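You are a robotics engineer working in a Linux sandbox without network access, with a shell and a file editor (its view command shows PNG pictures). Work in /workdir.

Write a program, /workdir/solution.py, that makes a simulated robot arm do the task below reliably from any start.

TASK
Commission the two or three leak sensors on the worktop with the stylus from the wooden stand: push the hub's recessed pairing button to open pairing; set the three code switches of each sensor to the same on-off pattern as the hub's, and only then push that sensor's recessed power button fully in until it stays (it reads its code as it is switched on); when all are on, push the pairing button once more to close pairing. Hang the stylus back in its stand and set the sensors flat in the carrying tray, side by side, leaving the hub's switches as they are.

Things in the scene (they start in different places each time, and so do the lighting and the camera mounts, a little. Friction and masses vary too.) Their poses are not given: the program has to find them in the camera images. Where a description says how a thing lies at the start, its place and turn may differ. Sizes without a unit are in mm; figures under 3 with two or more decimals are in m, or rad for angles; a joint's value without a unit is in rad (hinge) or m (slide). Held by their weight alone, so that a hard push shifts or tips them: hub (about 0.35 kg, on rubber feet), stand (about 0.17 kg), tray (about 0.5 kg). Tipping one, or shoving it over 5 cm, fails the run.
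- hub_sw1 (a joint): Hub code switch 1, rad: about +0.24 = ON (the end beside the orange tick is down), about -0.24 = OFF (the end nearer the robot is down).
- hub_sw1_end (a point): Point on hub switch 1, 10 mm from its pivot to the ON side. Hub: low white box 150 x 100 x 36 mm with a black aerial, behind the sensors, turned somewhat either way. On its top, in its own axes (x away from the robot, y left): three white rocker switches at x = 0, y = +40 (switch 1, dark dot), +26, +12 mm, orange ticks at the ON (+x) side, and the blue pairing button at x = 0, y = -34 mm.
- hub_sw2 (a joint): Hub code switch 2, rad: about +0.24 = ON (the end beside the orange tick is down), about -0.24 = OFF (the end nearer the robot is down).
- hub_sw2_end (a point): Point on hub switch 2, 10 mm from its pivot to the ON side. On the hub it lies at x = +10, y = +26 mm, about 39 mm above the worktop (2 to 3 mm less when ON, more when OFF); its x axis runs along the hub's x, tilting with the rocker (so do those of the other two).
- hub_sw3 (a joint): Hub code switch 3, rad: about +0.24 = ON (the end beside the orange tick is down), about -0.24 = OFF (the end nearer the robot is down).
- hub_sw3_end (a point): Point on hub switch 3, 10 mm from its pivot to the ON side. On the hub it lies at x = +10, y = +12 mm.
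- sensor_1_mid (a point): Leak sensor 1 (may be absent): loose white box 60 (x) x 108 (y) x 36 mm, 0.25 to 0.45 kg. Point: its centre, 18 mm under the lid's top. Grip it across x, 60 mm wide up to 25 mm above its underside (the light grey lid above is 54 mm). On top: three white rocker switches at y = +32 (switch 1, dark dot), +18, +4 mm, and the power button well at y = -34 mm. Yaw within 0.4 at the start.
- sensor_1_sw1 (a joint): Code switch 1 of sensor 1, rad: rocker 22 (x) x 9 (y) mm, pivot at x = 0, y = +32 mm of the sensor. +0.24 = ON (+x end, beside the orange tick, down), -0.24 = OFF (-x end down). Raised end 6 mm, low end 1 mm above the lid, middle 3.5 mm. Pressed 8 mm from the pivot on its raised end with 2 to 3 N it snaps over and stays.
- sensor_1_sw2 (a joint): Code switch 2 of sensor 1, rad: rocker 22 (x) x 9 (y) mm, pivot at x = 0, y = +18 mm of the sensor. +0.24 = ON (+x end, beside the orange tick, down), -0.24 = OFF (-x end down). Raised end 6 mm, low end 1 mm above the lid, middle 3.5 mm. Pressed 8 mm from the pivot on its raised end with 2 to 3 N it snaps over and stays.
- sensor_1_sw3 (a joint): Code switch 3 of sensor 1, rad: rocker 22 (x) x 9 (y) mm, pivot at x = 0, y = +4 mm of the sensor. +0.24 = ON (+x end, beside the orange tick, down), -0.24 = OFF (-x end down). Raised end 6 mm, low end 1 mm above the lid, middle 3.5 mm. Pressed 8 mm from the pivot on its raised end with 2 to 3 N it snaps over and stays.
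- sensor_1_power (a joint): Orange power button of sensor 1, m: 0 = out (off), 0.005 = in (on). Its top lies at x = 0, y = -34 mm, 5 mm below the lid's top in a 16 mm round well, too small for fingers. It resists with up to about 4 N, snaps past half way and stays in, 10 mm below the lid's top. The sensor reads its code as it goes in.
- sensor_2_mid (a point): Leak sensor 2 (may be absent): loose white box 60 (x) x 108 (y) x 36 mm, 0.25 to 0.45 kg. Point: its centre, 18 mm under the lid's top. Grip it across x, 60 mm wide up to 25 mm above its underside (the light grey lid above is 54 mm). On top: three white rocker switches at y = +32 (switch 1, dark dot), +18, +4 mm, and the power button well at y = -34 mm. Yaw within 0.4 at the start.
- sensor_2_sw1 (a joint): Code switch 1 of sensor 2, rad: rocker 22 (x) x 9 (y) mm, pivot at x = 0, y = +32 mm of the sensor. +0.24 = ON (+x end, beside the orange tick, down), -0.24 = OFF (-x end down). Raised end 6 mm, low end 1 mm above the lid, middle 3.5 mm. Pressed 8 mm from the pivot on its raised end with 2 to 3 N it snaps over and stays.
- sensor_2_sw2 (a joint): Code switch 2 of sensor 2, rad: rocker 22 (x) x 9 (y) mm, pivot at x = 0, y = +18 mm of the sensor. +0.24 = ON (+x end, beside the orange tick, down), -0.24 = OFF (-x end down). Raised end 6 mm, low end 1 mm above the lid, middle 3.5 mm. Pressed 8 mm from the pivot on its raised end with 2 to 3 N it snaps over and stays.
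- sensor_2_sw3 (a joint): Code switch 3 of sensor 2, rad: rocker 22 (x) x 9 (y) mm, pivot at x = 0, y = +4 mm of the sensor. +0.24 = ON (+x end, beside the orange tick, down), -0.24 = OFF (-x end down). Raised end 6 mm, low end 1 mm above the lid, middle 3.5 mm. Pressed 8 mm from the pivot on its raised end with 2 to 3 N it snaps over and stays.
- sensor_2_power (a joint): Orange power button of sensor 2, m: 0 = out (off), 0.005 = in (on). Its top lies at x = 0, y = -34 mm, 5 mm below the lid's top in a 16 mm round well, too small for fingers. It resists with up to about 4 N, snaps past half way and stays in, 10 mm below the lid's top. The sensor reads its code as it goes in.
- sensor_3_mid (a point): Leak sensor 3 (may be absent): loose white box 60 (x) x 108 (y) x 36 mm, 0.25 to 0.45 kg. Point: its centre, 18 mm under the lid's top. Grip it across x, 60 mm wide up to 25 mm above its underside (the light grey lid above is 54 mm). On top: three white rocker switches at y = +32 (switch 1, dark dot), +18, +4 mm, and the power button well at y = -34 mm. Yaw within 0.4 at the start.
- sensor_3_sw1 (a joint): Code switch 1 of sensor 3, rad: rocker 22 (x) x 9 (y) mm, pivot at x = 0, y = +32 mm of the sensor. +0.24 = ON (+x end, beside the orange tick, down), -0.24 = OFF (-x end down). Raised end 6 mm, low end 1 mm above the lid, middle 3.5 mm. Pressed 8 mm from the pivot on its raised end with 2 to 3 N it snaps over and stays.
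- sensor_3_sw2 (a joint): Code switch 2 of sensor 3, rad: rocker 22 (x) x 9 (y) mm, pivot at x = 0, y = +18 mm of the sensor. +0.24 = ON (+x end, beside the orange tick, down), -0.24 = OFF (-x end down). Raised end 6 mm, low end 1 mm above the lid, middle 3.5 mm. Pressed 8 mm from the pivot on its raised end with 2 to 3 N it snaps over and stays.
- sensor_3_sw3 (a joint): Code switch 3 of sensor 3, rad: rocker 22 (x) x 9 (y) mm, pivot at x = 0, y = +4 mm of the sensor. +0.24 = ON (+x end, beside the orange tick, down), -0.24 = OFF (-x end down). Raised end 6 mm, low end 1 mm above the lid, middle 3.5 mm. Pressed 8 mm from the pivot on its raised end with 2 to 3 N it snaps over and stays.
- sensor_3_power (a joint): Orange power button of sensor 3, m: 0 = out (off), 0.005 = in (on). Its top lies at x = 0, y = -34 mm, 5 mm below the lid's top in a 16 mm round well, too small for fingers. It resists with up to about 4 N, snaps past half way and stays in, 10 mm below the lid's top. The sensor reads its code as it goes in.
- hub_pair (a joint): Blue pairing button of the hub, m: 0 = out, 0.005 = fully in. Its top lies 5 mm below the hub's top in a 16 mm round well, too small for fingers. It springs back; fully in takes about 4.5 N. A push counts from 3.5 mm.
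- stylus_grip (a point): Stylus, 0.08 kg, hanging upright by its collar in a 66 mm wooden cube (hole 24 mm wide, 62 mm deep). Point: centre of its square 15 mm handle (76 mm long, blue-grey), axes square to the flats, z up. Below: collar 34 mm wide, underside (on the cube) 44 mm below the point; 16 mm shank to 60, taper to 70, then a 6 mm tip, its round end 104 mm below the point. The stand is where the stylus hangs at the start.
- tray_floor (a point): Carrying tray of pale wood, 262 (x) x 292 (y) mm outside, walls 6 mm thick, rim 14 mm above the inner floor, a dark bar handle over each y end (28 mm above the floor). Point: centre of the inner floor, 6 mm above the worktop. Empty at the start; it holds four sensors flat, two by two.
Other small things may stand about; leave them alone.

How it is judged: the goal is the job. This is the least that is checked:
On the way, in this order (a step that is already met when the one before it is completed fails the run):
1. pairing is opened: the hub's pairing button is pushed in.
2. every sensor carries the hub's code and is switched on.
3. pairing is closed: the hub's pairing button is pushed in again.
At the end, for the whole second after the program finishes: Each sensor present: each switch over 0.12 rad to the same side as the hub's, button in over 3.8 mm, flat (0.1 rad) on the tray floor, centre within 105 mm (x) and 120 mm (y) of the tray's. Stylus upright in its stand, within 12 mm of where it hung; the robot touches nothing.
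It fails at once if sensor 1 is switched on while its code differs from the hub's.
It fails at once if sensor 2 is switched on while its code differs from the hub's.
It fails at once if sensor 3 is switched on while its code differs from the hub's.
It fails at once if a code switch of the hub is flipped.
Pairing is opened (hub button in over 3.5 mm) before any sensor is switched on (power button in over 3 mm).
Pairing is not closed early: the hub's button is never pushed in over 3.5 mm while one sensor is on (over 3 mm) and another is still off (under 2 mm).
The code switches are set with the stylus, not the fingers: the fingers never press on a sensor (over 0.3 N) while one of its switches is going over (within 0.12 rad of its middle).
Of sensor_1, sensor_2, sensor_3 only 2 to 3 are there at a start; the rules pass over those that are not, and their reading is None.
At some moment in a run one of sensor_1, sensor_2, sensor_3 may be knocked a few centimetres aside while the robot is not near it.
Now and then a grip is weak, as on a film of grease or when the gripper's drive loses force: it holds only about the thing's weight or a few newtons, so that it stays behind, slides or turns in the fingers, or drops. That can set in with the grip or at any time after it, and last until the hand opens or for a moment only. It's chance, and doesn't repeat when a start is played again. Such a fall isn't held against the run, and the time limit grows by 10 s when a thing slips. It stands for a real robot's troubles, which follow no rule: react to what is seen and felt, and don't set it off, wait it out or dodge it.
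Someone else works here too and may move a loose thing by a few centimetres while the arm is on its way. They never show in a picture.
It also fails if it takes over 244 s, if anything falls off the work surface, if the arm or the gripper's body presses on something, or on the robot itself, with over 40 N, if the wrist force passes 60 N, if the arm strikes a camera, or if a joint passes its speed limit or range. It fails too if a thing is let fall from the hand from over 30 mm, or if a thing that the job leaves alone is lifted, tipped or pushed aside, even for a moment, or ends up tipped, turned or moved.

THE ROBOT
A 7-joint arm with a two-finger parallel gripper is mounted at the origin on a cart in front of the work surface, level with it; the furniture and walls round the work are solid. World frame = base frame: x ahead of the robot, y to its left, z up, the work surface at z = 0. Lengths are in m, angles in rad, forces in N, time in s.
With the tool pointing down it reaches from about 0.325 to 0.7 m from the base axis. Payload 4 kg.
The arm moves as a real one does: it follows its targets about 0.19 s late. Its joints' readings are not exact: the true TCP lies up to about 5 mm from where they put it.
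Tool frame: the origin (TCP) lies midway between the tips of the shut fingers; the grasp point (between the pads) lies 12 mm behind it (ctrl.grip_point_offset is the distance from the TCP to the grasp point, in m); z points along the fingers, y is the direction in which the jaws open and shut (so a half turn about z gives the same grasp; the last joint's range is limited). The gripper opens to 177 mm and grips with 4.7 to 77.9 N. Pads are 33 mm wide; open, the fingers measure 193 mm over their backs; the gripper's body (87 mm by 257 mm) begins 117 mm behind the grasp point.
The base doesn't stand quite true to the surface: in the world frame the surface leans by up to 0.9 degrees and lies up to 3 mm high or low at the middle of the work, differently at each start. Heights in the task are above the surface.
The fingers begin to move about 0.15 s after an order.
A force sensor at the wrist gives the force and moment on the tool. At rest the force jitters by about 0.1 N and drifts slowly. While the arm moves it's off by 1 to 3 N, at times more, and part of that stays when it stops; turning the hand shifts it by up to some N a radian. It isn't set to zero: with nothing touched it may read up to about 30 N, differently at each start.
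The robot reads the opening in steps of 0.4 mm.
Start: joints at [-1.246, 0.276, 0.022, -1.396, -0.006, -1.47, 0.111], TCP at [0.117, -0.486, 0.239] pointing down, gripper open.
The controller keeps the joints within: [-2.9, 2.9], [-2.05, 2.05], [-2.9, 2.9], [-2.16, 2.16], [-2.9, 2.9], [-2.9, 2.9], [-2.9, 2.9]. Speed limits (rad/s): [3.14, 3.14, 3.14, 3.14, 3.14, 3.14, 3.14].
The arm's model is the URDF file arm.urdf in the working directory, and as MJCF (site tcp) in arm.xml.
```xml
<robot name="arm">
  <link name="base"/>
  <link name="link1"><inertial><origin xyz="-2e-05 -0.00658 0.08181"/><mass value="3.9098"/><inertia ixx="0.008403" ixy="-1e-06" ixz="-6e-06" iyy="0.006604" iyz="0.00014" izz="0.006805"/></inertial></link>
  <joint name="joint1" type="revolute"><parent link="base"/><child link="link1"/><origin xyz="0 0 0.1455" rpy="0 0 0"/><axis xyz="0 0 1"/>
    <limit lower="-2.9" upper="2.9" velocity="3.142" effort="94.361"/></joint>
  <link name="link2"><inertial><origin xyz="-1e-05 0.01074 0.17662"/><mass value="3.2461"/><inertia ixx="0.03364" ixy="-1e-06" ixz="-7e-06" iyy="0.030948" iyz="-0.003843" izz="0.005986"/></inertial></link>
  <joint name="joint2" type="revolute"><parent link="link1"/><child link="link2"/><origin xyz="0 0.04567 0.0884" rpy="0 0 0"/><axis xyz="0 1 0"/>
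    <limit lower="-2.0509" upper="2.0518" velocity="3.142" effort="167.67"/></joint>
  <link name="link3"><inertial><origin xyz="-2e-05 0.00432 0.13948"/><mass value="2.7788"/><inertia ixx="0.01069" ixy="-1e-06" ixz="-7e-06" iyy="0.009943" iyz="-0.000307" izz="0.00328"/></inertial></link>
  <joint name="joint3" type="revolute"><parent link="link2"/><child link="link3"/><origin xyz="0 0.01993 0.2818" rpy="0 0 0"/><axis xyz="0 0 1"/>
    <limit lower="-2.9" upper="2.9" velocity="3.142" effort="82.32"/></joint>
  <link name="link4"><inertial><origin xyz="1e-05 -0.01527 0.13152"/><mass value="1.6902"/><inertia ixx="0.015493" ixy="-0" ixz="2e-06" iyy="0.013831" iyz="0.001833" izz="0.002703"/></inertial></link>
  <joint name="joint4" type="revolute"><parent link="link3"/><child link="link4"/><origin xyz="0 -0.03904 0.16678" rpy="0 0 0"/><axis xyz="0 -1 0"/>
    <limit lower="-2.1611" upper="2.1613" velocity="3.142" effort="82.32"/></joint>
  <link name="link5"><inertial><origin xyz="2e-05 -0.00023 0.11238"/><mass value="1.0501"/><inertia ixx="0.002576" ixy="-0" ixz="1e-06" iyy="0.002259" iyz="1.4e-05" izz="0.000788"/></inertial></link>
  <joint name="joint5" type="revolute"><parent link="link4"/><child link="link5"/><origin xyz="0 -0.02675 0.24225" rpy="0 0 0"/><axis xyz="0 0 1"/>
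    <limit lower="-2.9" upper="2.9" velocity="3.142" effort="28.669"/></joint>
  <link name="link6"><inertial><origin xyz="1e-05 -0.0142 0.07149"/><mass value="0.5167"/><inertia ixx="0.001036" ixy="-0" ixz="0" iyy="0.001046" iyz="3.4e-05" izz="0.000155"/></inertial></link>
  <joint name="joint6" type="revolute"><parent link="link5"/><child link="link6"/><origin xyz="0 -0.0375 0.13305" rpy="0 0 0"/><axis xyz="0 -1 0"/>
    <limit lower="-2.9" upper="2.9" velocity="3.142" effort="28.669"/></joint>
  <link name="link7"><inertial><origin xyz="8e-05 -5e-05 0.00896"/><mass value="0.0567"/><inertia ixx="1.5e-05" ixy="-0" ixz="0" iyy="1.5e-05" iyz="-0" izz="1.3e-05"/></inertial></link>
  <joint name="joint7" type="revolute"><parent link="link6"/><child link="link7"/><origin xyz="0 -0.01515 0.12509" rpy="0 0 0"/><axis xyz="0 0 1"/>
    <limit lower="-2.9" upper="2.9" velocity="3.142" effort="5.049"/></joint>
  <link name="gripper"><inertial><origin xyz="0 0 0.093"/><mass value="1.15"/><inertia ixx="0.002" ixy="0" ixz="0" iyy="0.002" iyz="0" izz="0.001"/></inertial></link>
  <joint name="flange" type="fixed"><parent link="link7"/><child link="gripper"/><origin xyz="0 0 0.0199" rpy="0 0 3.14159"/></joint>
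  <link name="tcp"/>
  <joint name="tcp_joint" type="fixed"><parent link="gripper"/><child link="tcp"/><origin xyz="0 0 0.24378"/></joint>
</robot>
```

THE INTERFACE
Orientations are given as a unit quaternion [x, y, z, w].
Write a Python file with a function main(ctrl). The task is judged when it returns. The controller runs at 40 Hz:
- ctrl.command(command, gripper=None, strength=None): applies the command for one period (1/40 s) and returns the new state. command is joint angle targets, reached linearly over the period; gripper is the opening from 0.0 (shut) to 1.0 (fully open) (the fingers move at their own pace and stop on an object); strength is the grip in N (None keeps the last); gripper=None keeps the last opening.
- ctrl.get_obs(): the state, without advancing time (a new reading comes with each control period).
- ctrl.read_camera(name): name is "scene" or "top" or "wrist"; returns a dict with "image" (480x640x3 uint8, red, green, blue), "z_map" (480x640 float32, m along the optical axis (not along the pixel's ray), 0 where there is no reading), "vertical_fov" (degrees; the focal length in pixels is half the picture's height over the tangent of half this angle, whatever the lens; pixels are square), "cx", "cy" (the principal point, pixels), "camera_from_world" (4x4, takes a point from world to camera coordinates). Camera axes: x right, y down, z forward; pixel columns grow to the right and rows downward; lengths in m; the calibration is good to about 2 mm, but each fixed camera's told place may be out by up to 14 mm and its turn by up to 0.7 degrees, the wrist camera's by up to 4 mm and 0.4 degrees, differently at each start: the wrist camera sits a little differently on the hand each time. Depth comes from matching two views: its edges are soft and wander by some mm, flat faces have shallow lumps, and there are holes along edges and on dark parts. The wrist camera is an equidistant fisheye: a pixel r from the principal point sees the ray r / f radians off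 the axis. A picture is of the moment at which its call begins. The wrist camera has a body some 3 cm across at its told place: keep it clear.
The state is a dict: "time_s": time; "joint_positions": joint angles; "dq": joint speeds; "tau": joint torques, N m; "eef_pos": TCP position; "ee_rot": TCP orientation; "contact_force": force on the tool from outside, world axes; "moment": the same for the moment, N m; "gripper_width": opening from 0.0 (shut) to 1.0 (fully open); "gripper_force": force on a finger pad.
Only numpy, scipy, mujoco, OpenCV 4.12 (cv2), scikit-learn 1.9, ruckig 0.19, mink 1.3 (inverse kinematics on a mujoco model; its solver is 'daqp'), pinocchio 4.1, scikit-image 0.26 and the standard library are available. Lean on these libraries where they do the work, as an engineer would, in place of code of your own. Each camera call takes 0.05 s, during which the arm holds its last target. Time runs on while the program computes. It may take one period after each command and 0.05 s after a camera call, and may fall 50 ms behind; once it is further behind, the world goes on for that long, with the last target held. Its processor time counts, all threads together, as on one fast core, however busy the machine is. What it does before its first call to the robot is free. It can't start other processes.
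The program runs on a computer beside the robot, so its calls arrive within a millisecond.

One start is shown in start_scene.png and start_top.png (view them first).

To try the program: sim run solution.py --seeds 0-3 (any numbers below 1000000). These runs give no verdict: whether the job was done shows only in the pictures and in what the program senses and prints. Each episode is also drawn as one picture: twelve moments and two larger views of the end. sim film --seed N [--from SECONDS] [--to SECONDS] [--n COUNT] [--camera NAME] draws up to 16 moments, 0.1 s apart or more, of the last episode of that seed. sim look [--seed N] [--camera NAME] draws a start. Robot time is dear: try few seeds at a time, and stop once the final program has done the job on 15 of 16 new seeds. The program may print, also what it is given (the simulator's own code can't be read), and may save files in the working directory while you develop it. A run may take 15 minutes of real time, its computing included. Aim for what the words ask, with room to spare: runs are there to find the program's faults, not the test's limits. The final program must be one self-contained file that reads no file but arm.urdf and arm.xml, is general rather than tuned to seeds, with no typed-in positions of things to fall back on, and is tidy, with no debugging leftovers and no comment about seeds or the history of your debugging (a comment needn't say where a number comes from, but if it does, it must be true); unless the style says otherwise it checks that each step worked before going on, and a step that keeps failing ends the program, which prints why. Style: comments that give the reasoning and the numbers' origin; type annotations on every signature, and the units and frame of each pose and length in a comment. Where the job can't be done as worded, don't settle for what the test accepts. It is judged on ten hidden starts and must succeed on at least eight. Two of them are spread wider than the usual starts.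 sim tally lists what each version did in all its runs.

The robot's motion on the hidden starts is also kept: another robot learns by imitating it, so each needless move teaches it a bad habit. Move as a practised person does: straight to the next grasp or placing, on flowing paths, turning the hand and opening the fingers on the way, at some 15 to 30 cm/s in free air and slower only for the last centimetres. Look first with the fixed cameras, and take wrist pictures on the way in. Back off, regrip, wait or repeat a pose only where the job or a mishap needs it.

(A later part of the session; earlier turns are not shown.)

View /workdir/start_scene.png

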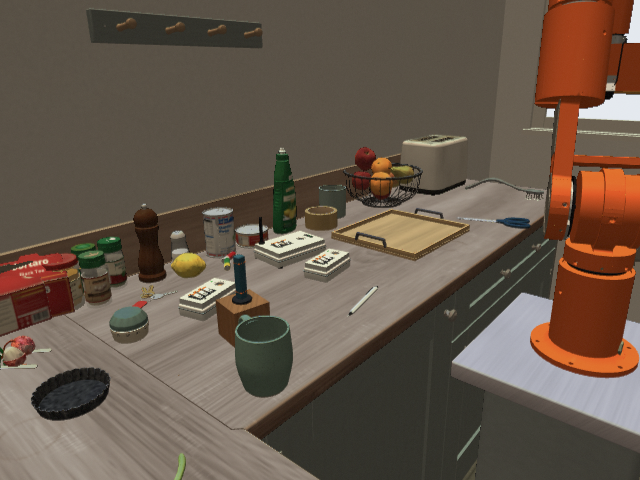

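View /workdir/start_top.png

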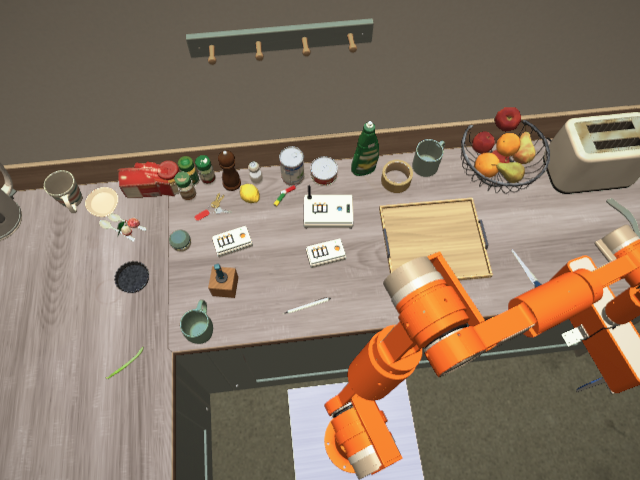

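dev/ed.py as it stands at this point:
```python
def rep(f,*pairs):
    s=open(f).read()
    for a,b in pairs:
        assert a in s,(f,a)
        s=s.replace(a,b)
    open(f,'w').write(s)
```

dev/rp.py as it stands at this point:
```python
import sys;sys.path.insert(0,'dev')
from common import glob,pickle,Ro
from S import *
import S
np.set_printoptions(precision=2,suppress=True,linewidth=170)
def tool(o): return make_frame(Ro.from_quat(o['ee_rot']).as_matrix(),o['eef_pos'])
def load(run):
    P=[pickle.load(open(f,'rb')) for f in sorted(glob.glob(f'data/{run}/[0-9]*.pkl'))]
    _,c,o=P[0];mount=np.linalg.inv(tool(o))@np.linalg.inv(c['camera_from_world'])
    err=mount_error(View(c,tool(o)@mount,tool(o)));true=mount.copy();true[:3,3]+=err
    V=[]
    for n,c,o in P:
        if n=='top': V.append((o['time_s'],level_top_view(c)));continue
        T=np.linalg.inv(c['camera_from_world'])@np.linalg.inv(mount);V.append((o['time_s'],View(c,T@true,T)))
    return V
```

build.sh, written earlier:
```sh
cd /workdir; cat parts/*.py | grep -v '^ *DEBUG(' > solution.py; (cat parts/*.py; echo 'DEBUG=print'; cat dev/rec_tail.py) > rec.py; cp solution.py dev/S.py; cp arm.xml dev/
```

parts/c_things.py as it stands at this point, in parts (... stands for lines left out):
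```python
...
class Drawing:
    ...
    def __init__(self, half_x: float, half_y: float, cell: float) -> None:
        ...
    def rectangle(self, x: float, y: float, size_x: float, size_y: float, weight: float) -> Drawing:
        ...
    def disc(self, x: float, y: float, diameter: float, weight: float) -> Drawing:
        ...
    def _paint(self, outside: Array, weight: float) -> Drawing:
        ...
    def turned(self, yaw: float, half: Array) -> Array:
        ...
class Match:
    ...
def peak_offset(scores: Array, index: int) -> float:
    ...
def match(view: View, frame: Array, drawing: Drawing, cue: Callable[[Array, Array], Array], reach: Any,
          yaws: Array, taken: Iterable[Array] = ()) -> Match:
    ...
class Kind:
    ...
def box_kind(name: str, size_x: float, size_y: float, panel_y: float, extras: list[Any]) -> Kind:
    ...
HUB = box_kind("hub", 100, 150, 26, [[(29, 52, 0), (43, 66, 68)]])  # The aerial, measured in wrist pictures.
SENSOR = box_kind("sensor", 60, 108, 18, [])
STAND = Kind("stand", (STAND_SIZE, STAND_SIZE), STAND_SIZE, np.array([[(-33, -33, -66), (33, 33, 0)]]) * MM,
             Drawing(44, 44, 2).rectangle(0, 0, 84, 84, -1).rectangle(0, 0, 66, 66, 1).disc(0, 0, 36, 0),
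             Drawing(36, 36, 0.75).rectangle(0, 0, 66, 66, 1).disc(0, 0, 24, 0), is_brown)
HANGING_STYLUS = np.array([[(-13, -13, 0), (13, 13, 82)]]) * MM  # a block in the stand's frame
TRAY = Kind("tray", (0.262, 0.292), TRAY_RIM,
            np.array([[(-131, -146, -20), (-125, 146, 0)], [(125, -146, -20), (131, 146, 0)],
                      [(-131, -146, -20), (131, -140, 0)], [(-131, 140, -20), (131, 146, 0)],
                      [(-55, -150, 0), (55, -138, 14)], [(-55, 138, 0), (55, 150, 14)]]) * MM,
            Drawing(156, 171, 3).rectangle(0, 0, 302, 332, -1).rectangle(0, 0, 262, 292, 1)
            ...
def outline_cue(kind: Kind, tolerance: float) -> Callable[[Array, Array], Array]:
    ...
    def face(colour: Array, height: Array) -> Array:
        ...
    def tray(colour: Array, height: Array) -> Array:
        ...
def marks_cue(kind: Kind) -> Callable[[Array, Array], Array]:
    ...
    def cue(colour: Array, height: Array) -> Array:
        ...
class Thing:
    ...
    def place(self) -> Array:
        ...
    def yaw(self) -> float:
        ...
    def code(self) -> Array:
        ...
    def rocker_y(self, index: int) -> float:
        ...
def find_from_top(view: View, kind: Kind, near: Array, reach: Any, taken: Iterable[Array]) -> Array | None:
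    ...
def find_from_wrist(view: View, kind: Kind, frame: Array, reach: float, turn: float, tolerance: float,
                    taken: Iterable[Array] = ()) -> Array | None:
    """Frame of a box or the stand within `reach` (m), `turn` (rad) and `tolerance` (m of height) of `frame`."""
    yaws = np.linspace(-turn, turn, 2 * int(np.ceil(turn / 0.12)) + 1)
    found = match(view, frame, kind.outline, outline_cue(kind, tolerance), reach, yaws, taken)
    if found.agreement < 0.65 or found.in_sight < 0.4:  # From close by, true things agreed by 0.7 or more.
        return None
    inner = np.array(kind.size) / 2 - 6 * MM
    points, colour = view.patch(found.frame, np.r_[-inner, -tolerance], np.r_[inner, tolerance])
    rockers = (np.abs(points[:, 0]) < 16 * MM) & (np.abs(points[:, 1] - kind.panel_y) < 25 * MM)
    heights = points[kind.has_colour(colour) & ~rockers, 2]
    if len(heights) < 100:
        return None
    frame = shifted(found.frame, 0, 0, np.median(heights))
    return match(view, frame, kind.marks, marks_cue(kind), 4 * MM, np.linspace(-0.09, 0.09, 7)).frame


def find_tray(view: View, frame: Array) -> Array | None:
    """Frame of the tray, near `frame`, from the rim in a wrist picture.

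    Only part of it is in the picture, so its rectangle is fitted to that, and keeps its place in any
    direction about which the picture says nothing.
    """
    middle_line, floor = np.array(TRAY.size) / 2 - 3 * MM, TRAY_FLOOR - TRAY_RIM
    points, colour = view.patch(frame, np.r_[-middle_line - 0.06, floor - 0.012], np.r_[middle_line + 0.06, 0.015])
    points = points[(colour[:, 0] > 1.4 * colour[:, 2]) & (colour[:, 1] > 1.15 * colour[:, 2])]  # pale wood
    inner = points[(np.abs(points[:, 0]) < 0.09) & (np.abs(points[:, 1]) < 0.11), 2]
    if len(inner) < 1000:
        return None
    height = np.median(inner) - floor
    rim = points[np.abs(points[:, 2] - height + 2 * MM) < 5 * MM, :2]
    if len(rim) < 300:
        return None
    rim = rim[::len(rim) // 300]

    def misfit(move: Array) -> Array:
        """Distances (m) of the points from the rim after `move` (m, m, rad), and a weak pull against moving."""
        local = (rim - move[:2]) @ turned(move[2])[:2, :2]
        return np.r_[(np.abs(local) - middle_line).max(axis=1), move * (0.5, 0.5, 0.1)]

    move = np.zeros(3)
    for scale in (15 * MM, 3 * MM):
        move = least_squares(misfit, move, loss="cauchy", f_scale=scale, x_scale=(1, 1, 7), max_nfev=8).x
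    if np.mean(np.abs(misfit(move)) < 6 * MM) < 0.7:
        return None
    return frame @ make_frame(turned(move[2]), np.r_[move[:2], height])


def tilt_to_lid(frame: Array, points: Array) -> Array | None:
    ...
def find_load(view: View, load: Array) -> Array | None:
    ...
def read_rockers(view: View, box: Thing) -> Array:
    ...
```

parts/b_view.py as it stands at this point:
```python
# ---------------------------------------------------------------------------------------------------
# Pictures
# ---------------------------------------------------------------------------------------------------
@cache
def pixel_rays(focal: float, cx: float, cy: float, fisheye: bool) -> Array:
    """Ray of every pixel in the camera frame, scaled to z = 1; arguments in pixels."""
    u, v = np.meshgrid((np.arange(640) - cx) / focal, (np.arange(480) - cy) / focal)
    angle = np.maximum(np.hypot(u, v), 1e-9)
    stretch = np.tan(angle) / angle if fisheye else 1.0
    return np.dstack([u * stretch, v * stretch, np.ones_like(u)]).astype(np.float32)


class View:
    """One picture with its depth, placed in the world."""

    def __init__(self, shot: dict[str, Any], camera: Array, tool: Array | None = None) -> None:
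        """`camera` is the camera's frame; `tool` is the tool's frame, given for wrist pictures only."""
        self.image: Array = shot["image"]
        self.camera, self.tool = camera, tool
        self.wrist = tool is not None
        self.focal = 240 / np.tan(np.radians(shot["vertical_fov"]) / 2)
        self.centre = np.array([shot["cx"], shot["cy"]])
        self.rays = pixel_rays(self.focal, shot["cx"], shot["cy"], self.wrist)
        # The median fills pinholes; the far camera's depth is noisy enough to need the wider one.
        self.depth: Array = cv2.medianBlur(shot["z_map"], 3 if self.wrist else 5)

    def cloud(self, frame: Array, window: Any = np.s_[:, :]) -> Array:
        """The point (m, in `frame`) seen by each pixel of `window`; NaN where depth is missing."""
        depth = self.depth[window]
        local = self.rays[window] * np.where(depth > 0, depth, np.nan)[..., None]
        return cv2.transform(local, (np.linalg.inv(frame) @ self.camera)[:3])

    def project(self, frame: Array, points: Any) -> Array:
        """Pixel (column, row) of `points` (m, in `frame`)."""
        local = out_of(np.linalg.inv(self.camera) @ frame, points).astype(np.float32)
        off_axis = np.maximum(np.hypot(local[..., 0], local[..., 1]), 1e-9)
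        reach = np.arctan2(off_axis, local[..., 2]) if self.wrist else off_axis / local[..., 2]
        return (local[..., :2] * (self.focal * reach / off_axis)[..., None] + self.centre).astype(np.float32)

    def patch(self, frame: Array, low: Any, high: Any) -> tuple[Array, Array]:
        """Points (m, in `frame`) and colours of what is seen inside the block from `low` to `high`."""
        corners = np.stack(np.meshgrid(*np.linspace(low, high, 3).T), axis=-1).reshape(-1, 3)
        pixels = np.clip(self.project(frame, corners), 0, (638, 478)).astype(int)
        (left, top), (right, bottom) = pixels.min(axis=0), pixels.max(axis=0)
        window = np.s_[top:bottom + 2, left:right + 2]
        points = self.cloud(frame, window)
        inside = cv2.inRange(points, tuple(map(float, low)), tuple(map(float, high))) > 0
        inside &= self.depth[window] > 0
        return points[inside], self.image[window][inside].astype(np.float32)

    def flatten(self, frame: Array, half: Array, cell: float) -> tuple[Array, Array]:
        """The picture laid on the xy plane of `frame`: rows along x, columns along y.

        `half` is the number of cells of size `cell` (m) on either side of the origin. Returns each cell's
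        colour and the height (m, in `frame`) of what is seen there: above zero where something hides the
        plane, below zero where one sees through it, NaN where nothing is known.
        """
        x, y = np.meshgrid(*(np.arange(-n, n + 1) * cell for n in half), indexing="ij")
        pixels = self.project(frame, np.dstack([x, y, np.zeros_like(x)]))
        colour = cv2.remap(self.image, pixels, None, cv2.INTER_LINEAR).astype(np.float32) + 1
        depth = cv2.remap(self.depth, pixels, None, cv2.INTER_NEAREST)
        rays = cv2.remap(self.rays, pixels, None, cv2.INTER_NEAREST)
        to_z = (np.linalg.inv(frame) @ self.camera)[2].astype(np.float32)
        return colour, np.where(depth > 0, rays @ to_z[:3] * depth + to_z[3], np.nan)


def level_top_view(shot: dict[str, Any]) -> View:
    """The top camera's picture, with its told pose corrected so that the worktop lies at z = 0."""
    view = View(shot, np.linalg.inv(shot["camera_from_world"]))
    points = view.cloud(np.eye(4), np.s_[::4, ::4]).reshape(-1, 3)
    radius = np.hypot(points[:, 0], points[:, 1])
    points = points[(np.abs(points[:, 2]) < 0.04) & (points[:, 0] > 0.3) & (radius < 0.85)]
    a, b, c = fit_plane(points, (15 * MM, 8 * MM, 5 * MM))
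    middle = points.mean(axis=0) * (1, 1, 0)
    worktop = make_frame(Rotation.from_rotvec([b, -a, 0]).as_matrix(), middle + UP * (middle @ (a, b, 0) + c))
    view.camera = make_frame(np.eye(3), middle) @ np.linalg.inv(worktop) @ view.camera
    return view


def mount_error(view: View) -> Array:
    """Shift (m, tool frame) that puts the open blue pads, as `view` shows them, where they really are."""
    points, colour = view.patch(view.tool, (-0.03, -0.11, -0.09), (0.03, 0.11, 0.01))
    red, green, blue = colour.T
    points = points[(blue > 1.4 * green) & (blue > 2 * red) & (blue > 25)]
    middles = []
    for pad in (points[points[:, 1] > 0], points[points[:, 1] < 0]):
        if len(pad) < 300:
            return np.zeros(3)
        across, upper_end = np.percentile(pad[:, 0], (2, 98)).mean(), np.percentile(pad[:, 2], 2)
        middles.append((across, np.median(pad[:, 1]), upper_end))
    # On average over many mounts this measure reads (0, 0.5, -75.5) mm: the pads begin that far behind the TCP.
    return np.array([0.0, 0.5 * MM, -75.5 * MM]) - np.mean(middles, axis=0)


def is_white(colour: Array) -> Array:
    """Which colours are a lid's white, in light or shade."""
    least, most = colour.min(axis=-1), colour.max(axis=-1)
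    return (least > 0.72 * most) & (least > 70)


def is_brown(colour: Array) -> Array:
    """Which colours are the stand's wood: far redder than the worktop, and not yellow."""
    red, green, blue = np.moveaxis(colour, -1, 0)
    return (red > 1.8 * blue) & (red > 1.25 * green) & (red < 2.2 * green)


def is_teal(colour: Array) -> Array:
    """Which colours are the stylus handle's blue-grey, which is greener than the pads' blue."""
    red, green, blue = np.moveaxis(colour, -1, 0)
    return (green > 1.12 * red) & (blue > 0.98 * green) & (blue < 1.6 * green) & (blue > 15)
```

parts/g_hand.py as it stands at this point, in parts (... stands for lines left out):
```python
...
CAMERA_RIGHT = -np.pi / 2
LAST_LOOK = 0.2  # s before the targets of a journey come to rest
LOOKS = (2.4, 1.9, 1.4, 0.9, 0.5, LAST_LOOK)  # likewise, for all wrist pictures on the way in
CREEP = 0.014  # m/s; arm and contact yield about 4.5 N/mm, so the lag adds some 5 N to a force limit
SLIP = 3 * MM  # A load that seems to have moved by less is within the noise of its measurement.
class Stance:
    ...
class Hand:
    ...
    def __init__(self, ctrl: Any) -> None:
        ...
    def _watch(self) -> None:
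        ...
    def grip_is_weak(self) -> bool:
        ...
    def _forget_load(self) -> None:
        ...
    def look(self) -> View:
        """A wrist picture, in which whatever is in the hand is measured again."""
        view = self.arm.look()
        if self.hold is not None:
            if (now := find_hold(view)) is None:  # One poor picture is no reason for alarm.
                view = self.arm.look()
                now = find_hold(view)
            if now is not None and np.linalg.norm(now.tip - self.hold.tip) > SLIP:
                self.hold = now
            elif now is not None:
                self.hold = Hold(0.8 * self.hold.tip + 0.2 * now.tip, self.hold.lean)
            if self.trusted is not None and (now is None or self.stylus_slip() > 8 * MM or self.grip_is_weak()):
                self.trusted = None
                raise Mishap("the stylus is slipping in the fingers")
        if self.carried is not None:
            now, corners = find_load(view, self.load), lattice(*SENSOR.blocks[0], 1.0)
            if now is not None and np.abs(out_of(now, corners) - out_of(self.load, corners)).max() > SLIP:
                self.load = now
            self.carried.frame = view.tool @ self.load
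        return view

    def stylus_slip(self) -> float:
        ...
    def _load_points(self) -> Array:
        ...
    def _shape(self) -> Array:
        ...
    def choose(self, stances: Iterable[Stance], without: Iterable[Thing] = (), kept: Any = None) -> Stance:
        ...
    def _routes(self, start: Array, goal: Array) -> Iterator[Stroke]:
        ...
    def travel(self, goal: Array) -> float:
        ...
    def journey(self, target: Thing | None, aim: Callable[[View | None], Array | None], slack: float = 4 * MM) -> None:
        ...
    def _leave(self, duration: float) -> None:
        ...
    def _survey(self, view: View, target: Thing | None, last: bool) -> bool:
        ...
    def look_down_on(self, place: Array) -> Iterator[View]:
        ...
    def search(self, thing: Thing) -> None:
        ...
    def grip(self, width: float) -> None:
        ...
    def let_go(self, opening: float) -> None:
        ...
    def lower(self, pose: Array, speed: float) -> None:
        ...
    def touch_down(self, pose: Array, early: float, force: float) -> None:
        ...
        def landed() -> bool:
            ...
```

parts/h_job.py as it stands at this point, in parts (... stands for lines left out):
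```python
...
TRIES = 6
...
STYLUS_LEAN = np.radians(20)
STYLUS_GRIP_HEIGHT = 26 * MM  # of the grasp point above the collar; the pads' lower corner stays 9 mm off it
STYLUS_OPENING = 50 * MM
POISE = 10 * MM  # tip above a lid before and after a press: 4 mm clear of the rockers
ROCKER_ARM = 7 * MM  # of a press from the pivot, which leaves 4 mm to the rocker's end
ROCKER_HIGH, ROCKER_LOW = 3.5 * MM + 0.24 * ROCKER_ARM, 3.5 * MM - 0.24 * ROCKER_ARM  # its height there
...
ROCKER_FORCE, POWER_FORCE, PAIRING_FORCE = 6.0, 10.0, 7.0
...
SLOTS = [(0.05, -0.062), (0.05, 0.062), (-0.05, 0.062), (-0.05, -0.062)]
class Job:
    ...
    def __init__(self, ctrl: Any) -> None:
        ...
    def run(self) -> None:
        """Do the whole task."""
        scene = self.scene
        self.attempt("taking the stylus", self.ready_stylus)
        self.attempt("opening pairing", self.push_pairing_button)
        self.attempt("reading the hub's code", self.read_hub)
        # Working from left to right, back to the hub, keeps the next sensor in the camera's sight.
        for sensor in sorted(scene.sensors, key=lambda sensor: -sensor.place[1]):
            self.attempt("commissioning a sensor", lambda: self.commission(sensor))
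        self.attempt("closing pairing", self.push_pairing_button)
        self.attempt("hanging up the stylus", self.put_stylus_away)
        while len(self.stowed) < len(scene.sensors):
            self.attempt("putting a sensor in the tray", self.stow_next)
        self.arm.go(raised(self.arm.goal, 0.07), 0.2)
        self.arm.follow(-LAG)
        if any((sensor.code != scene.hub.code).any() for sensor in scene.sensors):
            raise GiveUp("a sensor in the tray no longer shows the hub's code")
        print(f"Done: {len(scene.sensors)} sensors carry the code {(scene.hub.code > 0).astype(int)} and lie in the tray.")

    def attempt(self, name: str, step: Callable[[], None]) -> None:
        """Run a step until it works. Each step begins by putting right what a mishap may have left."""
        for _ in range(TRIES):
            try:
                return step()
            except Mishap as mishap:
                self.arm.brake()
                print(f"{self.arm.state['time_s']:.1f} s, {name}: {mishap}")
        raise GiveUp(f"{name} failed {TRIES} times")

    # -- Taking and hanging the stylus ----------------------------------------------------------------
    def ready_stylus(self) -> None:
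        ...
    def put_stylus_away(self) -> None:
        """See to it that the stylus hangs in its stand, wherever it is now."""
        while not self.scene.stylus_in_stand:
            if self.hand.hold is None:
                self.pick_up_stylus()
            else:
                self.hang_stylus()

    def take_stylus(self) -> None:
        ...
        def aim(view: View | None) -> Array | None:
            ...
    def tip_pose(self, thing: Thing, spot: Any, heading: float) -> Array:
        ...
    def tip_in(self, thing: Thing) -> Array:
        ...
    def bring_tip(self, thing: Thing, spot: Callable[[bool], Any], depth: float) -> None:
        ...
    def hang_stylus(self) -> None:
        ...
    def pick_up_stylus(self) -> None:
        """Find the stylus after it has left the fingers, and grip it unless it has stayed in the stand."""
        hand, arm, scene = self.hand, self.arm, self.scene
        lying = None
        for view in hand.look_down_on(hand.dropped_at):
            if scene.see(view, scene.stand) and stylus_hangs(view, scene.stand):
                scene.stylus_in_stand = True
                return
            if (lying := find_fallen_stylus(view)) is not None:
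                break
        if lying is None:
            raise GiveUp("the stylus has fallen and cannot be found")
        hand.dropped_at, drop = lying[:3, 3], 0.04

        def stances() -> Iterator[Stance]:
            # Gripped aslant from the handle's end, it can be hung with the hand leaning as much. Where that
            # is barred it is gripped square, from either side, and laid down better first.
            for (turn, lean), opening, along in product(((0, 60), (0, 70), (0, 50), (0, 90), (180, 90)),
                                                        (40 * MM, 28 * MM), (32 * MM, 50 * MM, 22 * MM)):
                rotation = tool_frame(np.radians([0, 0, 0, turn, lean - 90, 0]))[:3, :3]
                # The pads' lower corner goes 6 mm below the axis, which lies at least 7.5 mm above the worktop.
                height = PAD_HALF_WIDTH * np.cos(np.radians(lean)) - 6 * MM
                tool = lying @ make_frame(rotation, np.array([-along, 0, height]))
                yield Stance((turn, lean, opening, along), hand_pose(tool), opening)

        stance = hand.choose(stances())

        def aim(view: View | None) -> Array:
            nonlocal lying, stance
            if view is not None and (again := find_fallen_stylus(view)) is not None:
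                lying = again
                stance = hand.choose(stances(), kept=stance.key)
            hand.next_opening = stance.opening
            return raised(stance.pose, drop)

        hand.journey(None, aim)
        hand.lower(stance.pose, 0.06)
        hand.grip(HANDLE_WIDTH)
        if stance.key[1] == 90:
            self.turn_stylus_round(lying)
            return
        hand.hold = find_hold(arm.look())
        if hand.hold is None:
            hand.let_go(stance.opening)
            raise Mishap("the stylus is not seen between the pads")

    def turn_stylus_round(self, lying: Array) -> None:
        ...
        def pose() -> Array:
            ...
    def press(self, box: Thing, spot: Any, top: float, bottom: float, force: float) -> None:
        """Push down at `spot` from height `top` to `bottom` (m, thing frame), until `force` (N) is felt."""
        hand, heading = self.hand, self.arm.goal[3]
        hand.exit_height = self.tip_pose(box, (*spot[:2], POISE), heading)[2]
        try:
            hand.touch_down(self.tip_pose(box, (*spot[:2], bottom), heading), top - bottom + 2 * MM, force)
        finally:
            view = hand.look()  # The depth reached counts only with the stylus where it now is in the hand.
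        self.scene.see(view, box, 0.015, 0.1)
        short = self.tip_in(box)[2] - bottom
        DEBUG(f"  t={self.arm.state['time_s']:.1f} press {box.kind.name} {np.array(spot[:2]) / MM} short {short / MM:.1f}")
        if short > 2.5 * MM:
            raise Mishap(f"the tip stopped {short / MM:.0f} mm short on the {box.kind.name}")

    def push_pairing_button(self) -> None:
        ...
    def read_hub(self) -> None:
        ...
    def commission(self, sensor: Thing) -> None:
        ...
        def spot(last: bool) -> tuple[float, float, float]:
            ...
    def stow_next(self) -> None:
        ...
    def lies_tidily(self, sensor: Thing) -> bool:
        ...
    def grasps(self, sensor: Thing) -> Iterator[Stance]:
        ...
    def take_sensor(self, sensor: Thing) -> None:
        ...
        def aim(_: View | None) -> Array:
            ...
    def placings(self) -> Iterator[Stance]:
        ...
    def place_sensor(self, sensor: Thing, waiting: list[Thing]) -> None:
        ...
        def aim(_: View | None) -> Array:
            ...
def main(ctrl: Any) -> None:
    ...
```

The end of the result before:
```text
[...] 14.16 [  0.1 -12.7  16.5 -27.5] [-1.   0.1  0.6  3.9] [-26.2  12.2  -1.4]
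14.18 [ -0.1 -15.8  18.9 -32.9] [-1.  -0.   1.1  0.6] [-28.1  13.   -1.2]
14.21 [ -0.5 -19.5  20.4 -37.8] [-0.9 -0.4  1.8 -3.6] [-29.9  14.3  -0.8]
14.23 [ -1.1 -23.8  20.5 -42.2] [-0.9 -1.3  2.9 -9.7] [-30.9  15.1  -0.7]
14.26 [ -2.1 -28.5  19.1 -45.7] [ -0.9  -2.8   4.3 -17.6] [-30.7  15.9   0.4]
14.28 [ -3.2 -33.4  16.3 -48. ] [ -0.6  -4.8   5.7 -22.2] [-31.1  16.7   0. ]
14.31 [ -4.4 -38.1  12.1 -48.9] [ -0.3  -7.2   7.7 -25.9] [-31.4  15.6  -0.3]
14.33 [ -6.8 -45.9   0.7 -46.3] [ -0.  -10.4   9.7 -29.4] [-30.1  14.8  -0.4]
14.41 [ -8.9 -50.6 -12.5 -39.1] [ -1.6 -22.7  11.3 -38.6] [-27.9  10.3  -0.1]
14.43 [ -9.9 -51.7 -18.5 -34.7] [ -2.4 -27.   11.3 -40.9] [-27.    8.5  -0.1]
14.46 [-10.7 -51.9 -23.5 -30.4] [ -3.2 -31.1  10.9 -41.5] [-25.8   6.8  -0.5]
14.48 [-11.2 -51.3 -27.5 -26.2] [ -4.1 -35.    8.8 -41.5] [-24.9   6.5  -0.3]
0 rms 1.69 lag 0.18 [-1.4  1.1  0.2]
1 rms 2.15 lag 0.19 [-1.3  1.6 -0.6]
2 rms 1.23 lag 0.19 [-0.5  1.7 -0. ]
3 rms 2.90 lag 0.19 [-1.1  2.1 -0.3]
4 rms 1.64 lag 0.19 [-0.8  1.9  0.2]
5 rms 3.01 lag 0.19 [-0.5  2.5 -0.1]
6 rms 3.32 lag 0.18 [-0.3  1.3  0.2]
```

```bash
cd /workdir && python - <<'E'
import sys;sys.path.insert(0,'dev')
from ed import rep
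rep('parts/c_things.py',
("""    points, colour = view.patch(frame, np.r_[-middle_line - 0.06, floor - 0.012], np.r_[middle_line + 0.06, 0.015])
    points = points[(colour[:, 0] > 1.4 * colour[:, 2]) & (colour[:, 1] > 1.15 * colour[:, 2])]  # pale wood
    inner = points[(np.abs(points[:, 0]) < 0.09) & (np.abs(points[:, 1]) < 0.11), 2]
    if len(inner) < 1000:
        return None
    height = np.median(inner) - floor
    rim = points[np.abs(points[:, 2] - height + 2 * MM) < 5 * MM, :2]
    if len(rim) < 300:
        return None
    rim = rim[::len(rim) // 300]
""","""    points, colour = view.patch(frame, (-0.09, -0.11, floor - 0.012), (0.09, 0.11, floor + 0.012))
    inner = points[is_pale_wood(colour), 2]
    if len(inner) < 1000:
        return None
    frame, cell = shifted(frame, 0, 0, np.median(inner) - floor), 2 * MM
    half = np.ceil((middle_line + 0.06) / cell).astype(int)
    colour, height = view.flatten(frame, half, cell)
    # Round anything taller, such as a sensor, the floor's depth is smeared up to the rim's height.
    smeared = cv2.dilate(np.uint8(height > 8 * MM), np.ones((9, 9), np.uint8)) > 0
    rim = (np.argwhere(is_pale_wood(colour) & (np.abs(height + 2 * MM) < 5 * MM) & ~smeared) - half) * cell
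    if len(rim) < 150:
        return None
    rim = rim[::1 + len(rim) // 400]
"""),
("np.r_[move[:2], height])\n\n\ndef tilt","np.r_[move[:2], 0])\n\n\ndef tilt"))
rep('parts/b_view.py',
('''def is_teal(''','''def is_pale_wood(colour: Array) -> Array:
    """Which colours are the tray's wood, which is yellower than the worktop."""
    red, green, blue = np.moveaxis(colour, -1, 0)
    return (red > 1.4 * blue) & (green > 1.15 * blue)


def is_teal('''))
E
cp dev/S.py dev/S_old.py; sh build.sh
cat > dev/t26.py <<'E'
import sys,time;sys.path.insert(0,'dev')
from rp import *
import S_old
for run in sys.argv[1:]:
    V=load(run);sc=Scene(V[1][1]);ref=sc.tray.frame;rows=[]
    for t,v in V[2:]:
        if not v.wrist: continue
        c,r=v.project(ref,np.zeros((1,3)))[0]
        if not(0<c<640 and 0<r<370): continue
        t0=time.process_time();a=find_tray(v,ref);dt=time.process_time()-t0;b=S_old.find_tray(v,ref)
        f=lambda a:'   None' if a is None else f"{(a[:3,3]-ref[:3,3])/MM} {np.arctan2(*(ref[:3,:3].T@a[:3,:3])[1::-1,0]):.3f}"
        rows.append(f'{t:.1f} {dt*1e3:.0f}ms new {f(a)} | old {f(b)}')
    print(run);print('\n'.join(rows[:3]+rows[3::3]))
E
python dev/t26.py r227359764 r227364097 r227348602
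```

```text
r227359764
2.6 9ms new [5.04 6.22 0.9 ] 0.036 | old [5.8  6.77 0.9 ] 0.038
35.0 8ms new [3.62 5.86 0.04] 0.039 | old [3.96 5.78 0.04] 0.039
35.4 9ms new [ 2.53  8.99 -0.13] 0.032 | old [ 2.59  7.3  -0.13] 0.036
35.7 8ms new [ 1.82  6.23 -0.13] 0.039 | old [ 1.65  6.52 -0.12] 0.038
37.6 8ms new [ 2.09  6.12 -0.  ] 0.037 | old [1.57 6.28 0.01] 0.036
43.1 8ms new [ 4.04  5.85 -0.04] 0.043 | old [ 4.04  5.64 -0.04] 0.040
44.5 10ms new [ 2.96  0.09 -0.04] 0.036 | old [  3.99 -33.04  -0.03] 0.037
51.3 8ms new [1.81 4.36 1.  ] 0.036 | old [2.39 4.88 1.01] 0.038
r227364097
2.4 8ms new [ 4.44  5.56 -6.13] 0.047 | old [ 4.22  4.53 -6.13] 0.047
2.9 7ms new [ 6.45  4.88 -6.59] 0.054 | old [ 6.14  3.86 -6.59] 0.053
37.4 7ms new [ 4.46  3.68 -5.86] 0.040 | old [ 4.52  3.52 -5.86] 0.048
37.8 8ms new [ 4.48  7.88 -6.59] 0.044 | old [ 4.1   5.86 -6.59] 0.043
39.1 8ms new [ 3.7   4.37 -7.14] 0.047 | old [ 2.95  4.72 -7.12] 0.046
41.0 7ms new [ 6.04  5.   -6.39] 0.046 | old [ 5.43  3.81 -6.39] 0.053
46.2 9ms new [ 4.72  0.26 -6.22] 0.050 | old [  6.36 -39.52  -6.2 ] 0.055
51.7 7ms new [ 4.13  4.91 -5.56] 0.045 | old [ 4.1   4.4  -5.55] 0.049
53.1 9ms new [ 3.33  0.19 -5.83] 0.044 | old [  6.76 -43.14  -5.8 ] 0.048
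r227348602
2.6 7ms new [ 1.41  2.29 -5.06] 0.023 | old [ 0.74  2.38 -5.06] 0.016
40.9 8ms new [ 0.66  2.5  -4.96] 0.021 | old [-0.65  0.93 -4.96] 0.018
41.2 9ms new [-0.33 -0.45 -5.42] 0.017 | old [-1.1  -0.42 -5.42] 0.009
42.0 10ms new [-0.58 -0.01 -5.3 ] 0.015 | old [ -1.37 -39.51  -5.29] 0.014
48.2 8ms new [-0.25  1.32 -5.04] 0.014 | old [-0.28  1.3  -5.03] 0.016
49.5 9ms new [-2.18  6.97 -4.97] 0.014 | old [ -1.36 -44.02  -4.95] 0.014
```

```bash
cd /workdir && cat > dev/t27.py <<'E'
import sys;sys.path.insert(0,'dev')
from rp import *
last=[]
_m=S.match
def m(*a,**k):
    r=_m(*a,**k);last.append(r);return r
S.match=m
rows=[]
for run in sys.argv[1:]:
  V=load(run);sc=Scene(V[1][1])
  for t,v in V[2:]:
    if not v.wrist: continue
    for k,th in enumerate(sc.things):
        c,r=v.project(th.frame,np.zeros((1,3)))[0]
        if not(0<c<640 and 0<r<370) or th.kind is TRAY: continue
        p,y=th.place.copy(),th.yaw
        if sc.see(v,th):
            rows.append((last[-2].agreement,last[-2].in_sight,last[-1].agreement,last[-1].in_sight,th.kind is STAND))
            if abs(th.yaw-y)>.04: print(f'{t:.1f} {k} {th.kind.name} px=({c:.0f},{r:.0f})',(th.place-p)/MM,f'{th.yaw-y:.3f}',np.array(rows[-1]))
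rows=np.array(rows)
for s in (0,1): print(np.percentile(rows[rows[:,4]==s],(0,2,5,10,25,50),axis=0))
E
python dev/t27.py r227359764 r227364097 r227348602 r227371343
```

```text
2.6 5 sensor px=(297,350) [-3.76  3.09  2.68] 0.289 [0.69 0.49 0.3  0.16 0.  ]
3.1 5 sensor px=(339,274) [10.05  2.8  -0.05] -0.266 [0.86 0.68 0.18 0.67 0.  ]
17.1 3 sensor px=(292,192) [-6.43 -2.78 -0.06] 0.070 [0.83 0.95 0.16 0.99 0.  ]
20.9 5 sensor px=(296,190) [-5.3  -0.94 -0.02] 0.066 [0.85 0.91 0.17 0.95 0.  ]
14.3 3 sensor px=(302,188) [-5.66 -0.85 -0.05] 0.047 [0.9  0.89 0.11 0.9  0.  ]
19.8 5 sensor px=(300,186) [-6.49 -0.26 -0.21] 0.064 [0.85 0.91 0.11 0.93 0.  ]
25.0 4 sensor px=(307,188) [-5.62  0.92 -0.04] 0.055 [0.84 0.89 0.1  0.89 0.  ]
25.3 3 sensor px=(395,328) [ 2.09 -1.54 -0.13] -0.067 [0.88 0.46 0.25 0.15 0.  ]
27.6 3 sensor px=(469,327) [-2.05  0.89 -0.72] 0.049 [0.85 0.49 0.24 0.19 0.  ]
34.6 5 sensor px=(194,278) [-5.08 -0.7  -0.39] 0.125 [0.79 0.56 0.2  0.15 0.  ]
41.7 5 sensor px=(288,299) [ 2.78 -0.27 -0.68] -0.112 [0.85 0.69 0.14 0.62 0.  ]
16.2 4 sensor px=(288,253) [-2.59 -1.17  0.08] 0.067 [0.91 0.54 0.27 0.13 0.  ]
16.7 4 sensor px=(289,245) [2.34 0.78 0.12] -0.060 [0.83 0.62 0.24 0.14 0.  ]
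32.0 0 hub px=(286,254) [-3.17 -1.44 -0.16] 0.068 [0.83 0.64 0.26 0.13 0.  ]
32.5 0 hub px=(288,242) [2.51 1.04 0.12] -0.071 [0.84 0.69 0.33 0.19 0.  ]
[[0.69 0.41 0.02 0.02 0.  ]
 [0.76 0.46 0.06 0.15 0.  ]
 [0.79 0.52 0.09 0.2  0.  ]
 [0.81 0.58 0.09 0.41 0.  ]
 [0.84 0.73 0.11 0.85 0.  ]
 [0.87 0.92 0.14 1.   0.  ]]
[[0.94 0.42 0.33 0.41 1.  ]
 [0.94 0.44 0.36 0.43 1.  ]
 [0.94 0.46 0.38 0.46 1.  ]
 [0.96 0.51 0.38 0.5  1.  ]
 [0.97 0.64 0.41 0.61 1.  ]
 [0.99 0.71 0.45 0.67 1.  ]]
```

```bash
cd /workdir && sed -i 's/if abs(th.yaw-y)>.04: print(/if last[-1].in_sight<.45 and np.linalg.norm(v.tool[:2,3]-th.place[:2])<.07 and th.kind is not STAND: print(into(th.frame,v.tool[:3,3])\/MM,/' dev/t27.py && python dev/t27.py r227359764 r227364097 r227348602 r227371343 r227855965 | head -50
```

```text
[  1.68 -31.82  70.51] 14.6 4 sensor px=(311,254) [-0.49 -0.31  0.24] 0.002 [0.91 0.64 0.32 0.23 0.  ]
[ -1.53 -34.19  86.21] 15.1 4 sensor px=(309,247) [ 0.25  0.05 -0.01] -0.001 [0.88 0.64 0.23 0.15 0.  ]
[-41.89 -42.23 103.75] 15.4 4 sensor px=(268,248) [0.68 0.61 0.35] -0.011 [0.8  0.59 0.22 0.34 0.  ]
[-14.95 -18.8  106.34] 25.0 0 hub px=(300,226) [-0.81 -0.74 -0.76] 0.007 [0.9  0.79 0.29 0.39 0.  ]
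[ 33.2  -59.73 105.25] 31.9 3 sensor px=(365,270) [-1.05 -0.38  0.49] 0.009 [0.88 0.72 0.21 0.2  0.  ]
[ -2.74 -15.63 100.85] 16.0 3 sensor px=(306,216) [-0.16  0.01  0.01] 0.002 [0.91 0.78 0.25 0.43 0.  ]
[  1.34 -33.21  70.24] 17.2 3 sensor px=(315,249) [-0.36 -0.11  0.09] -0.000 [0.84 0.65 0.23 0.32 0.  ]
[  0.64 -34.58  87.32] 17.7 3 sensor px=(315,240) [0.17 0.1  0.05] 0.001 [0.87 0.68 0.22 0.33 0.  ]
[  1.64 -34.02  70.31] 21.3 5 sensor px=(318,249) [-0.29  0.05  0.26] -0.002 [0.83 0.66 0.14 0.43 0.  ]
[ -2.54 -34.04  82.25] 21.8 5 sensor px=(313,243) [-0.   -0.26  0.06] 0.001 [0.86 0.66 0.25 0.3  0.  ]
[  1.38 -33.22  70.15] 26.5 4 sensor px=(308,251) [-0.56 -0.86  0.13] -0.004 [0.82 0.58 0.21 0.13 0.  ]
[  0.92 -33.74  90.52] 27.0 4 sensor px=(308,238) [ 0.51  0.4  -0.07] -0.007 [0.86 0.63 0.16 0.13 0.  ]
[-19.26 -23.1  106.42] 27.9 0 hub px=(302,227) [-0.76 -0.38 -0.57] 0.014 [0.86 0.78 0.23 0.41 0.  ]
[  1.34 -29.67  70.15] 10.0 0 hub px=(287,251) [-1.35 -1.35  0.14] 0.014 [0.85 0.66 0.28 0.14 0.  ]
[ -1.42 -34.01  88.98] 10.5 0 hub px=(285,241) [0.63 0.91 0.01] -0.013 [0.86 0.68 0.31 0.2  0.  ]
[  4.9  -11.83 102.97] 14.9 4 sensor px=(303,215) [-0.19  0.01  0.15] -0.001 [0.93 0.79 0.28 0.39 0.  ]
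[  0.62 -31.54  70.31] 16.2 4 sensor px=(288,253) [-2.59 -1.17  0.08] 0.067 [0.91 0.54 0.27 0.13 0.  ]
[ -2.08 -33.17  82.65] 16.7 4 sensor px=(289,245) [2.34 0.78 0.12] -0.060 [0.83 0.62 0.24 0.14 0.  ]
[ -2.   -16.11 102.16] 28.2 3 sensor px=(297,219) [-0.21 -0.24  0.13] 0.006 [0.92 0.77 0.29 0.38 0.  ]
[  1.12 -33.43  70.3 ] 29.4 3 sensor px=(294,256) [-0.62 -1.12 -0.13] 0.009 [0.91 0.52 0.25 0.12 0.  ]
[  0.66 -33.39  87.62] 29.9 3 sensor px=(296,244) [ 0.13  0.28 -0.03] 0.001 [0.9  0.6  0.21 0.13 0.  ]
[ 19.16 -55.   103.76] 30.1 3 sensor px=(313,257) [-0.23  0.16 -0.17] -0.010 [0.86 0.58 0.22 0.21 0.  ]
[  1.64 -33.09  70.2 ] 32.0 0 hub px=(286,254) [-3.17 -1.44 -0.16] 0.068 [0.83 0.64 0.26 0.13 0.  ]
[ -0.8  -33.99  85.98] 32.5 0 hub px=(288,242) [2.51 1.04 0.12] -0.071 [0.84 0.69 0.33 0.19 0.  ]
[ 29.05 -59.   142.86] 33.8 4 sensor px=(313,244) [ 0.4  -0.61 -1.76] 0.014 [0.89 0.61 0.23 0.2  0.  ]
[  0.82 -31.86  70.65] 9.8 0 hub px=(284,248) [-0.66 -0.6  -0.03] 0.003 [0.85 0.67 0.26 0.19 0.  ]
[ -1.45 -33.06  83.26] 10.3 0 hub px=(282,239) [0.15 0.2  0.05] -0.004 [0.86 0.7  0.36 0.34 0.  ]
[-28.47 -60.8  109.64] 11.2 5 sensor px=(270,252) [ 0.78 -0.37 -1.15] 0.006 [0.86 0.56 0.33 0.28 0.  ]
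[  4.5  -11.2  100.94] 16.2 5 sensor px=(307,213) [-0.03  0.06  0.07] -0.002 [0.94 0.79 0.26 0.41 0.  ]
[  1.17 -33.02  70.93] 17.5 5 sensor px=(299,253) [-0.78 -1.1  -0.05] 0.019 [0.91 0.52 0.23 0.12 0.  ]
[ -1.19 -32.47  85.45] 18.0 5 sensor px=(298,242) [-0.15  0.09  0.1 ] 0.003 [0.89 0.59 0.22 0.12 0.  ]
[  1.1 -33.5  70.8] 22.9 4 sensor px=(282,248) [-0.43 -0.13  0.01] -0.001 [0.84 0.61 0.29 0.26 0.  ]
[ -1.16 -34.75  80.74] 23.4 4 sensor px=(280,241) [0.03 0.13 0.09] -0.004 [0.84 0.65 0.32 0.39 0.  ]
[  0.71 -33.31  70.66] 31.7 0 hub px=(283,249) [-0.21 -0.52 -0.47] 0.003 [0.85 0.66 0.24 0.18 0.  ]
[ -1.94 -32.63  90.55] 32.2 0 hub px=(283,234) [0.18 0.28 0.12] -0.002 [0.87 0.72 0.35 0.4  0.  ]
[  1.1  -29.91  70.15] 10.0 0 hub px=(286,251) [-1.43 -1.4   0.14] 0.012 [0.86 0.66 0.27 0.14 0.  ]
[ -1.71 -34.36  89.  ] 10.5 0 hub px=(285,241) [ 0.65  0.98 -0.  ] -0.012 [0.87 0.68 0.34 0.2  0.  ]
[ -0.18 -33.22  70.02] 35.6 4 sensor px=(284,252) [-0.4  -0.58  0.19] 0.014 [0.87 0.57 0.24 0.16 0.  ]
[ -1.79 -35.25  83.2 ] 36.1 4 sensor px=(282,244) [ 0.07  0.88 -0.1 ] -0.017 [0.84 0.63 0.3  0.24 0.  ]
[  0.45 -32.68  70.04] 42.1 3 sensor px=(289,254) [-2.51 -1.58  0.01] 0.066 [0.86 0.55 0.25 0.12 0.  ]
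[ -0.95 -33.34  84.42] 42.6 3 sensor px=(292,245) [ 2.07  1.   -0.12] -0.049 [0.84 0.62 0.2  0.14 0.  ]
[ 15.71 -49.88 102.97] 42.9 3 sensor px=(305,253) [-0.42 -0.54 -0.3 ] -0.002 [0.82 0.54 0.21 0.15 0.  ]
[  0.64 -32.82  69.98] 44.8 0 hub px=(281,251) [-0.61 -0.71 -0.04] 0.002 [0.85 0.67 0.27 0.2  0.  ]
[ -1.78 -33.16  85.72] 45.3 0 hub px=(281,240) [0.19 0.21 0.09] -0.002 [0.88 0.7  0.37 0.36 0.  ]
[ 30.5  -61.09 142.14] 46.5 4 sensor px=(304,249) [ 2.87 -1.79 -1.63] -0.060 [0.78 0.57 0.22 0.15 0.  ]
[[0.69 0.41 0.02 0.02 0.  ]
 [0.76 0.46 0.07 0.15 0.  ]
 [0.79 0.51 0.09 0.17 0.  ]
 [0.81 0.56 0.09 0.38 0.  ]
 [0.85 0.72 0.11 0.85 0.  ]
```

```bash
cd /workdir && python - <<'E'
import sys;sys.path.insert(0,'dev')
from ed import rep
rep('parts/c_things.py',
("""    frame = shifted(found.frame, 0, 0, np.median(heights))
    return match(view, frame, kind.marks, marks_cue(kind), 4 * MM, np.linspace(-0.09, 0.09, 7)).frame
""","""    face = shifted(found.frame, 0, 0, np.median(heights))
    found = match(view, face, kind.marks, marks_cue(kind), 4 * MM, np.linspace(-0.09, 0.09, 7))
    x, y, z = into(frame, found.frame[:3, 3])
    # With most marks hidden the turn is unsure by 0.1 rad, so what is about where it was is left there.
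    return shifted(frame, 0, 0, z) if found.in_sight < 0.3 and np.hypot(x, y) < 6 * MM else found.frame
"""))
rep('parts/g_hand.py',
("""            now, corners = find_load(view, self.load), lattice(*SENSOR.blocks[0], 1.0)
            if now is not None and np.abs(out_of(now, corners) - out_of(self.load, corners)).max() > SLIP:
                self.load = now
""","""            if (now := find_load(view, self.load)) is not None:
                # Lumps in the depth tilt the lid by up to 2.5 degrees, so only a larger turn is taken for real.
                turn = Rotation.from_matrix(now[:3, :3] @ self.load[:3, :3].T).magnitude()
                self.load = now if turn > np.radians(3.5) else make_frame(self.load[:3, :3], now[:3, 3])
"""))
rep('parts/h_job.py',
("""        if any((sensor.code != scene.hub.code).any() for sensor in scene.sensors):""",
"""        if any((sensor.code == -scene.hub.code).any() for sensor in scene.sensors):"""),
("""        print(f"Done: {len(scene.sensors)} sensors carry the code {(scene.hub.code > 0).astype(int)} and lie in the tray.")
""","""        code = ", ".join("ON" if rocker > 0 else "OFF" for rocker in scene.hub.code)
        print(f"Done: {len(scene.sensors)} sensors are set to {code}, switched on and in the tray.")
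"""),
("""        while not self.scene.stylus_in_stand:
            if self.hand.hold is None:
                self.pick_up_stylus()
            else:
                self.hang_stylus()
""","""        for _ in range(TRIES):
            if self.scene.stylus_in_stand:
                return
            if self.hand.hold is None:
                self.pick_up_stylus()
            else:
                self.hang_stylus()
        raise GiveUp("the stylus cannot be gripped so that it can be hung")
"""),
("""                # The pads' lower corner goes 6 mm below the axis, which lies at least 7.5 mm above the worktop.
                height = PAD_HALF_WIDTH * np.cos(np.radians(lean)) - 6 * MM
""","""                # The pads' lower corner goes 6 mm below the axis, which there lies 11 mm or more above the worktop.
                height = PAD_HALF_WIDTH * np.cos(np.radians(lean)) - 6 * MM
"""),
("        hand.journey(None, aim)\n","        hand.journey(None, aim, 12 * MM)  # Its slope reads differently by some degrees from picture to picture.\n"),
("""        finally:
            view = hand.look()  # The depth reached counts only with the stylus where it now is in the hand.
        self.scene.see(view, box, 0.015, 0.1)
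        short = self.tip_in(box)[2] - bottom
""","""        finally:
            # The tip is eased off: the wrist answers sooner than the shoulder, so a brisk lift would drag the box.
            arm.go(raised(arm.goal, 4 * MM), 0.022)
            view = hand.look()  # The depth reached counts only with the stylus where it now is in the hand.
        self.scene.see(view, box, 0.015, 0.1)
        short = self.tip_in(box)[2] - bottom
        arm.follow(0.1)
"""),
("        hand, heading = self.hand, self.arm.goal[3]\n        hand.exit_height = self.tip_pose(box,","        hand, arm, heading = self.hand, self.arm, self.arm.goal[3]\n        hand.exit_height = self.tip_pose(box,"),
)
E
sh build.sh; sim run rec.py --seeds 8
```

```text
seed 8: ran (59.84 s, 0.49 s of it while the program computed)
  peaks (forces smoothed over 0.04 s; joint_speed as a share of its limit): {'wrist_N': 16.12, 'joint_speed': 0.33}; upsets: ['sensor_1 was moved 16 mm at 9.5 s', 'sensor_3 knocked at 16.0 s']
  printed:
        stand t=4.2 left=0.72 [-1.91 15.91  0.43  4.57  0.    0.  ]
      t=10.0 press hub [  0. -34.] short -1.1
      t=12.8 press sensor [ 7. 18.] short -0.7
      t=14.9 press sensor [  0. -34.] short -1.0
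      t=17.2 press sensor [-7. 32.] short 0.1
      t=18.8 press sensor [ 7. 18.] short -0.7
      t=20.5 press sensor [7. 4.] short -0.7
      t=22.5 press sensor [  0. -34.] short -0.9
      t=24.8 press sensor [-7. 32.] short -0.7
      t=26.4 press sensor [ 7. 18.] short -0.8
      t=28.5 press sensor [  0. -34.] short -0.9
      t=31.0 press hub [  0. -34.] short -1.1
      t=41.3 placed 0.1
        tray t=48.4 left=0.12 [-0.54 -3.64  0.64 -1.72 -0.    0.  ]
      t=49.1 placed 0.5
      t=57.2 placed 0.8
    Done: 3 sensors are set to OFF, ON, ON, switched on and in the tray.
    saved /workdir/data/r228367160 98 end 58.425
seed 8 drawn, picture: /workdir/pics/film_33_8.png
1 run
```

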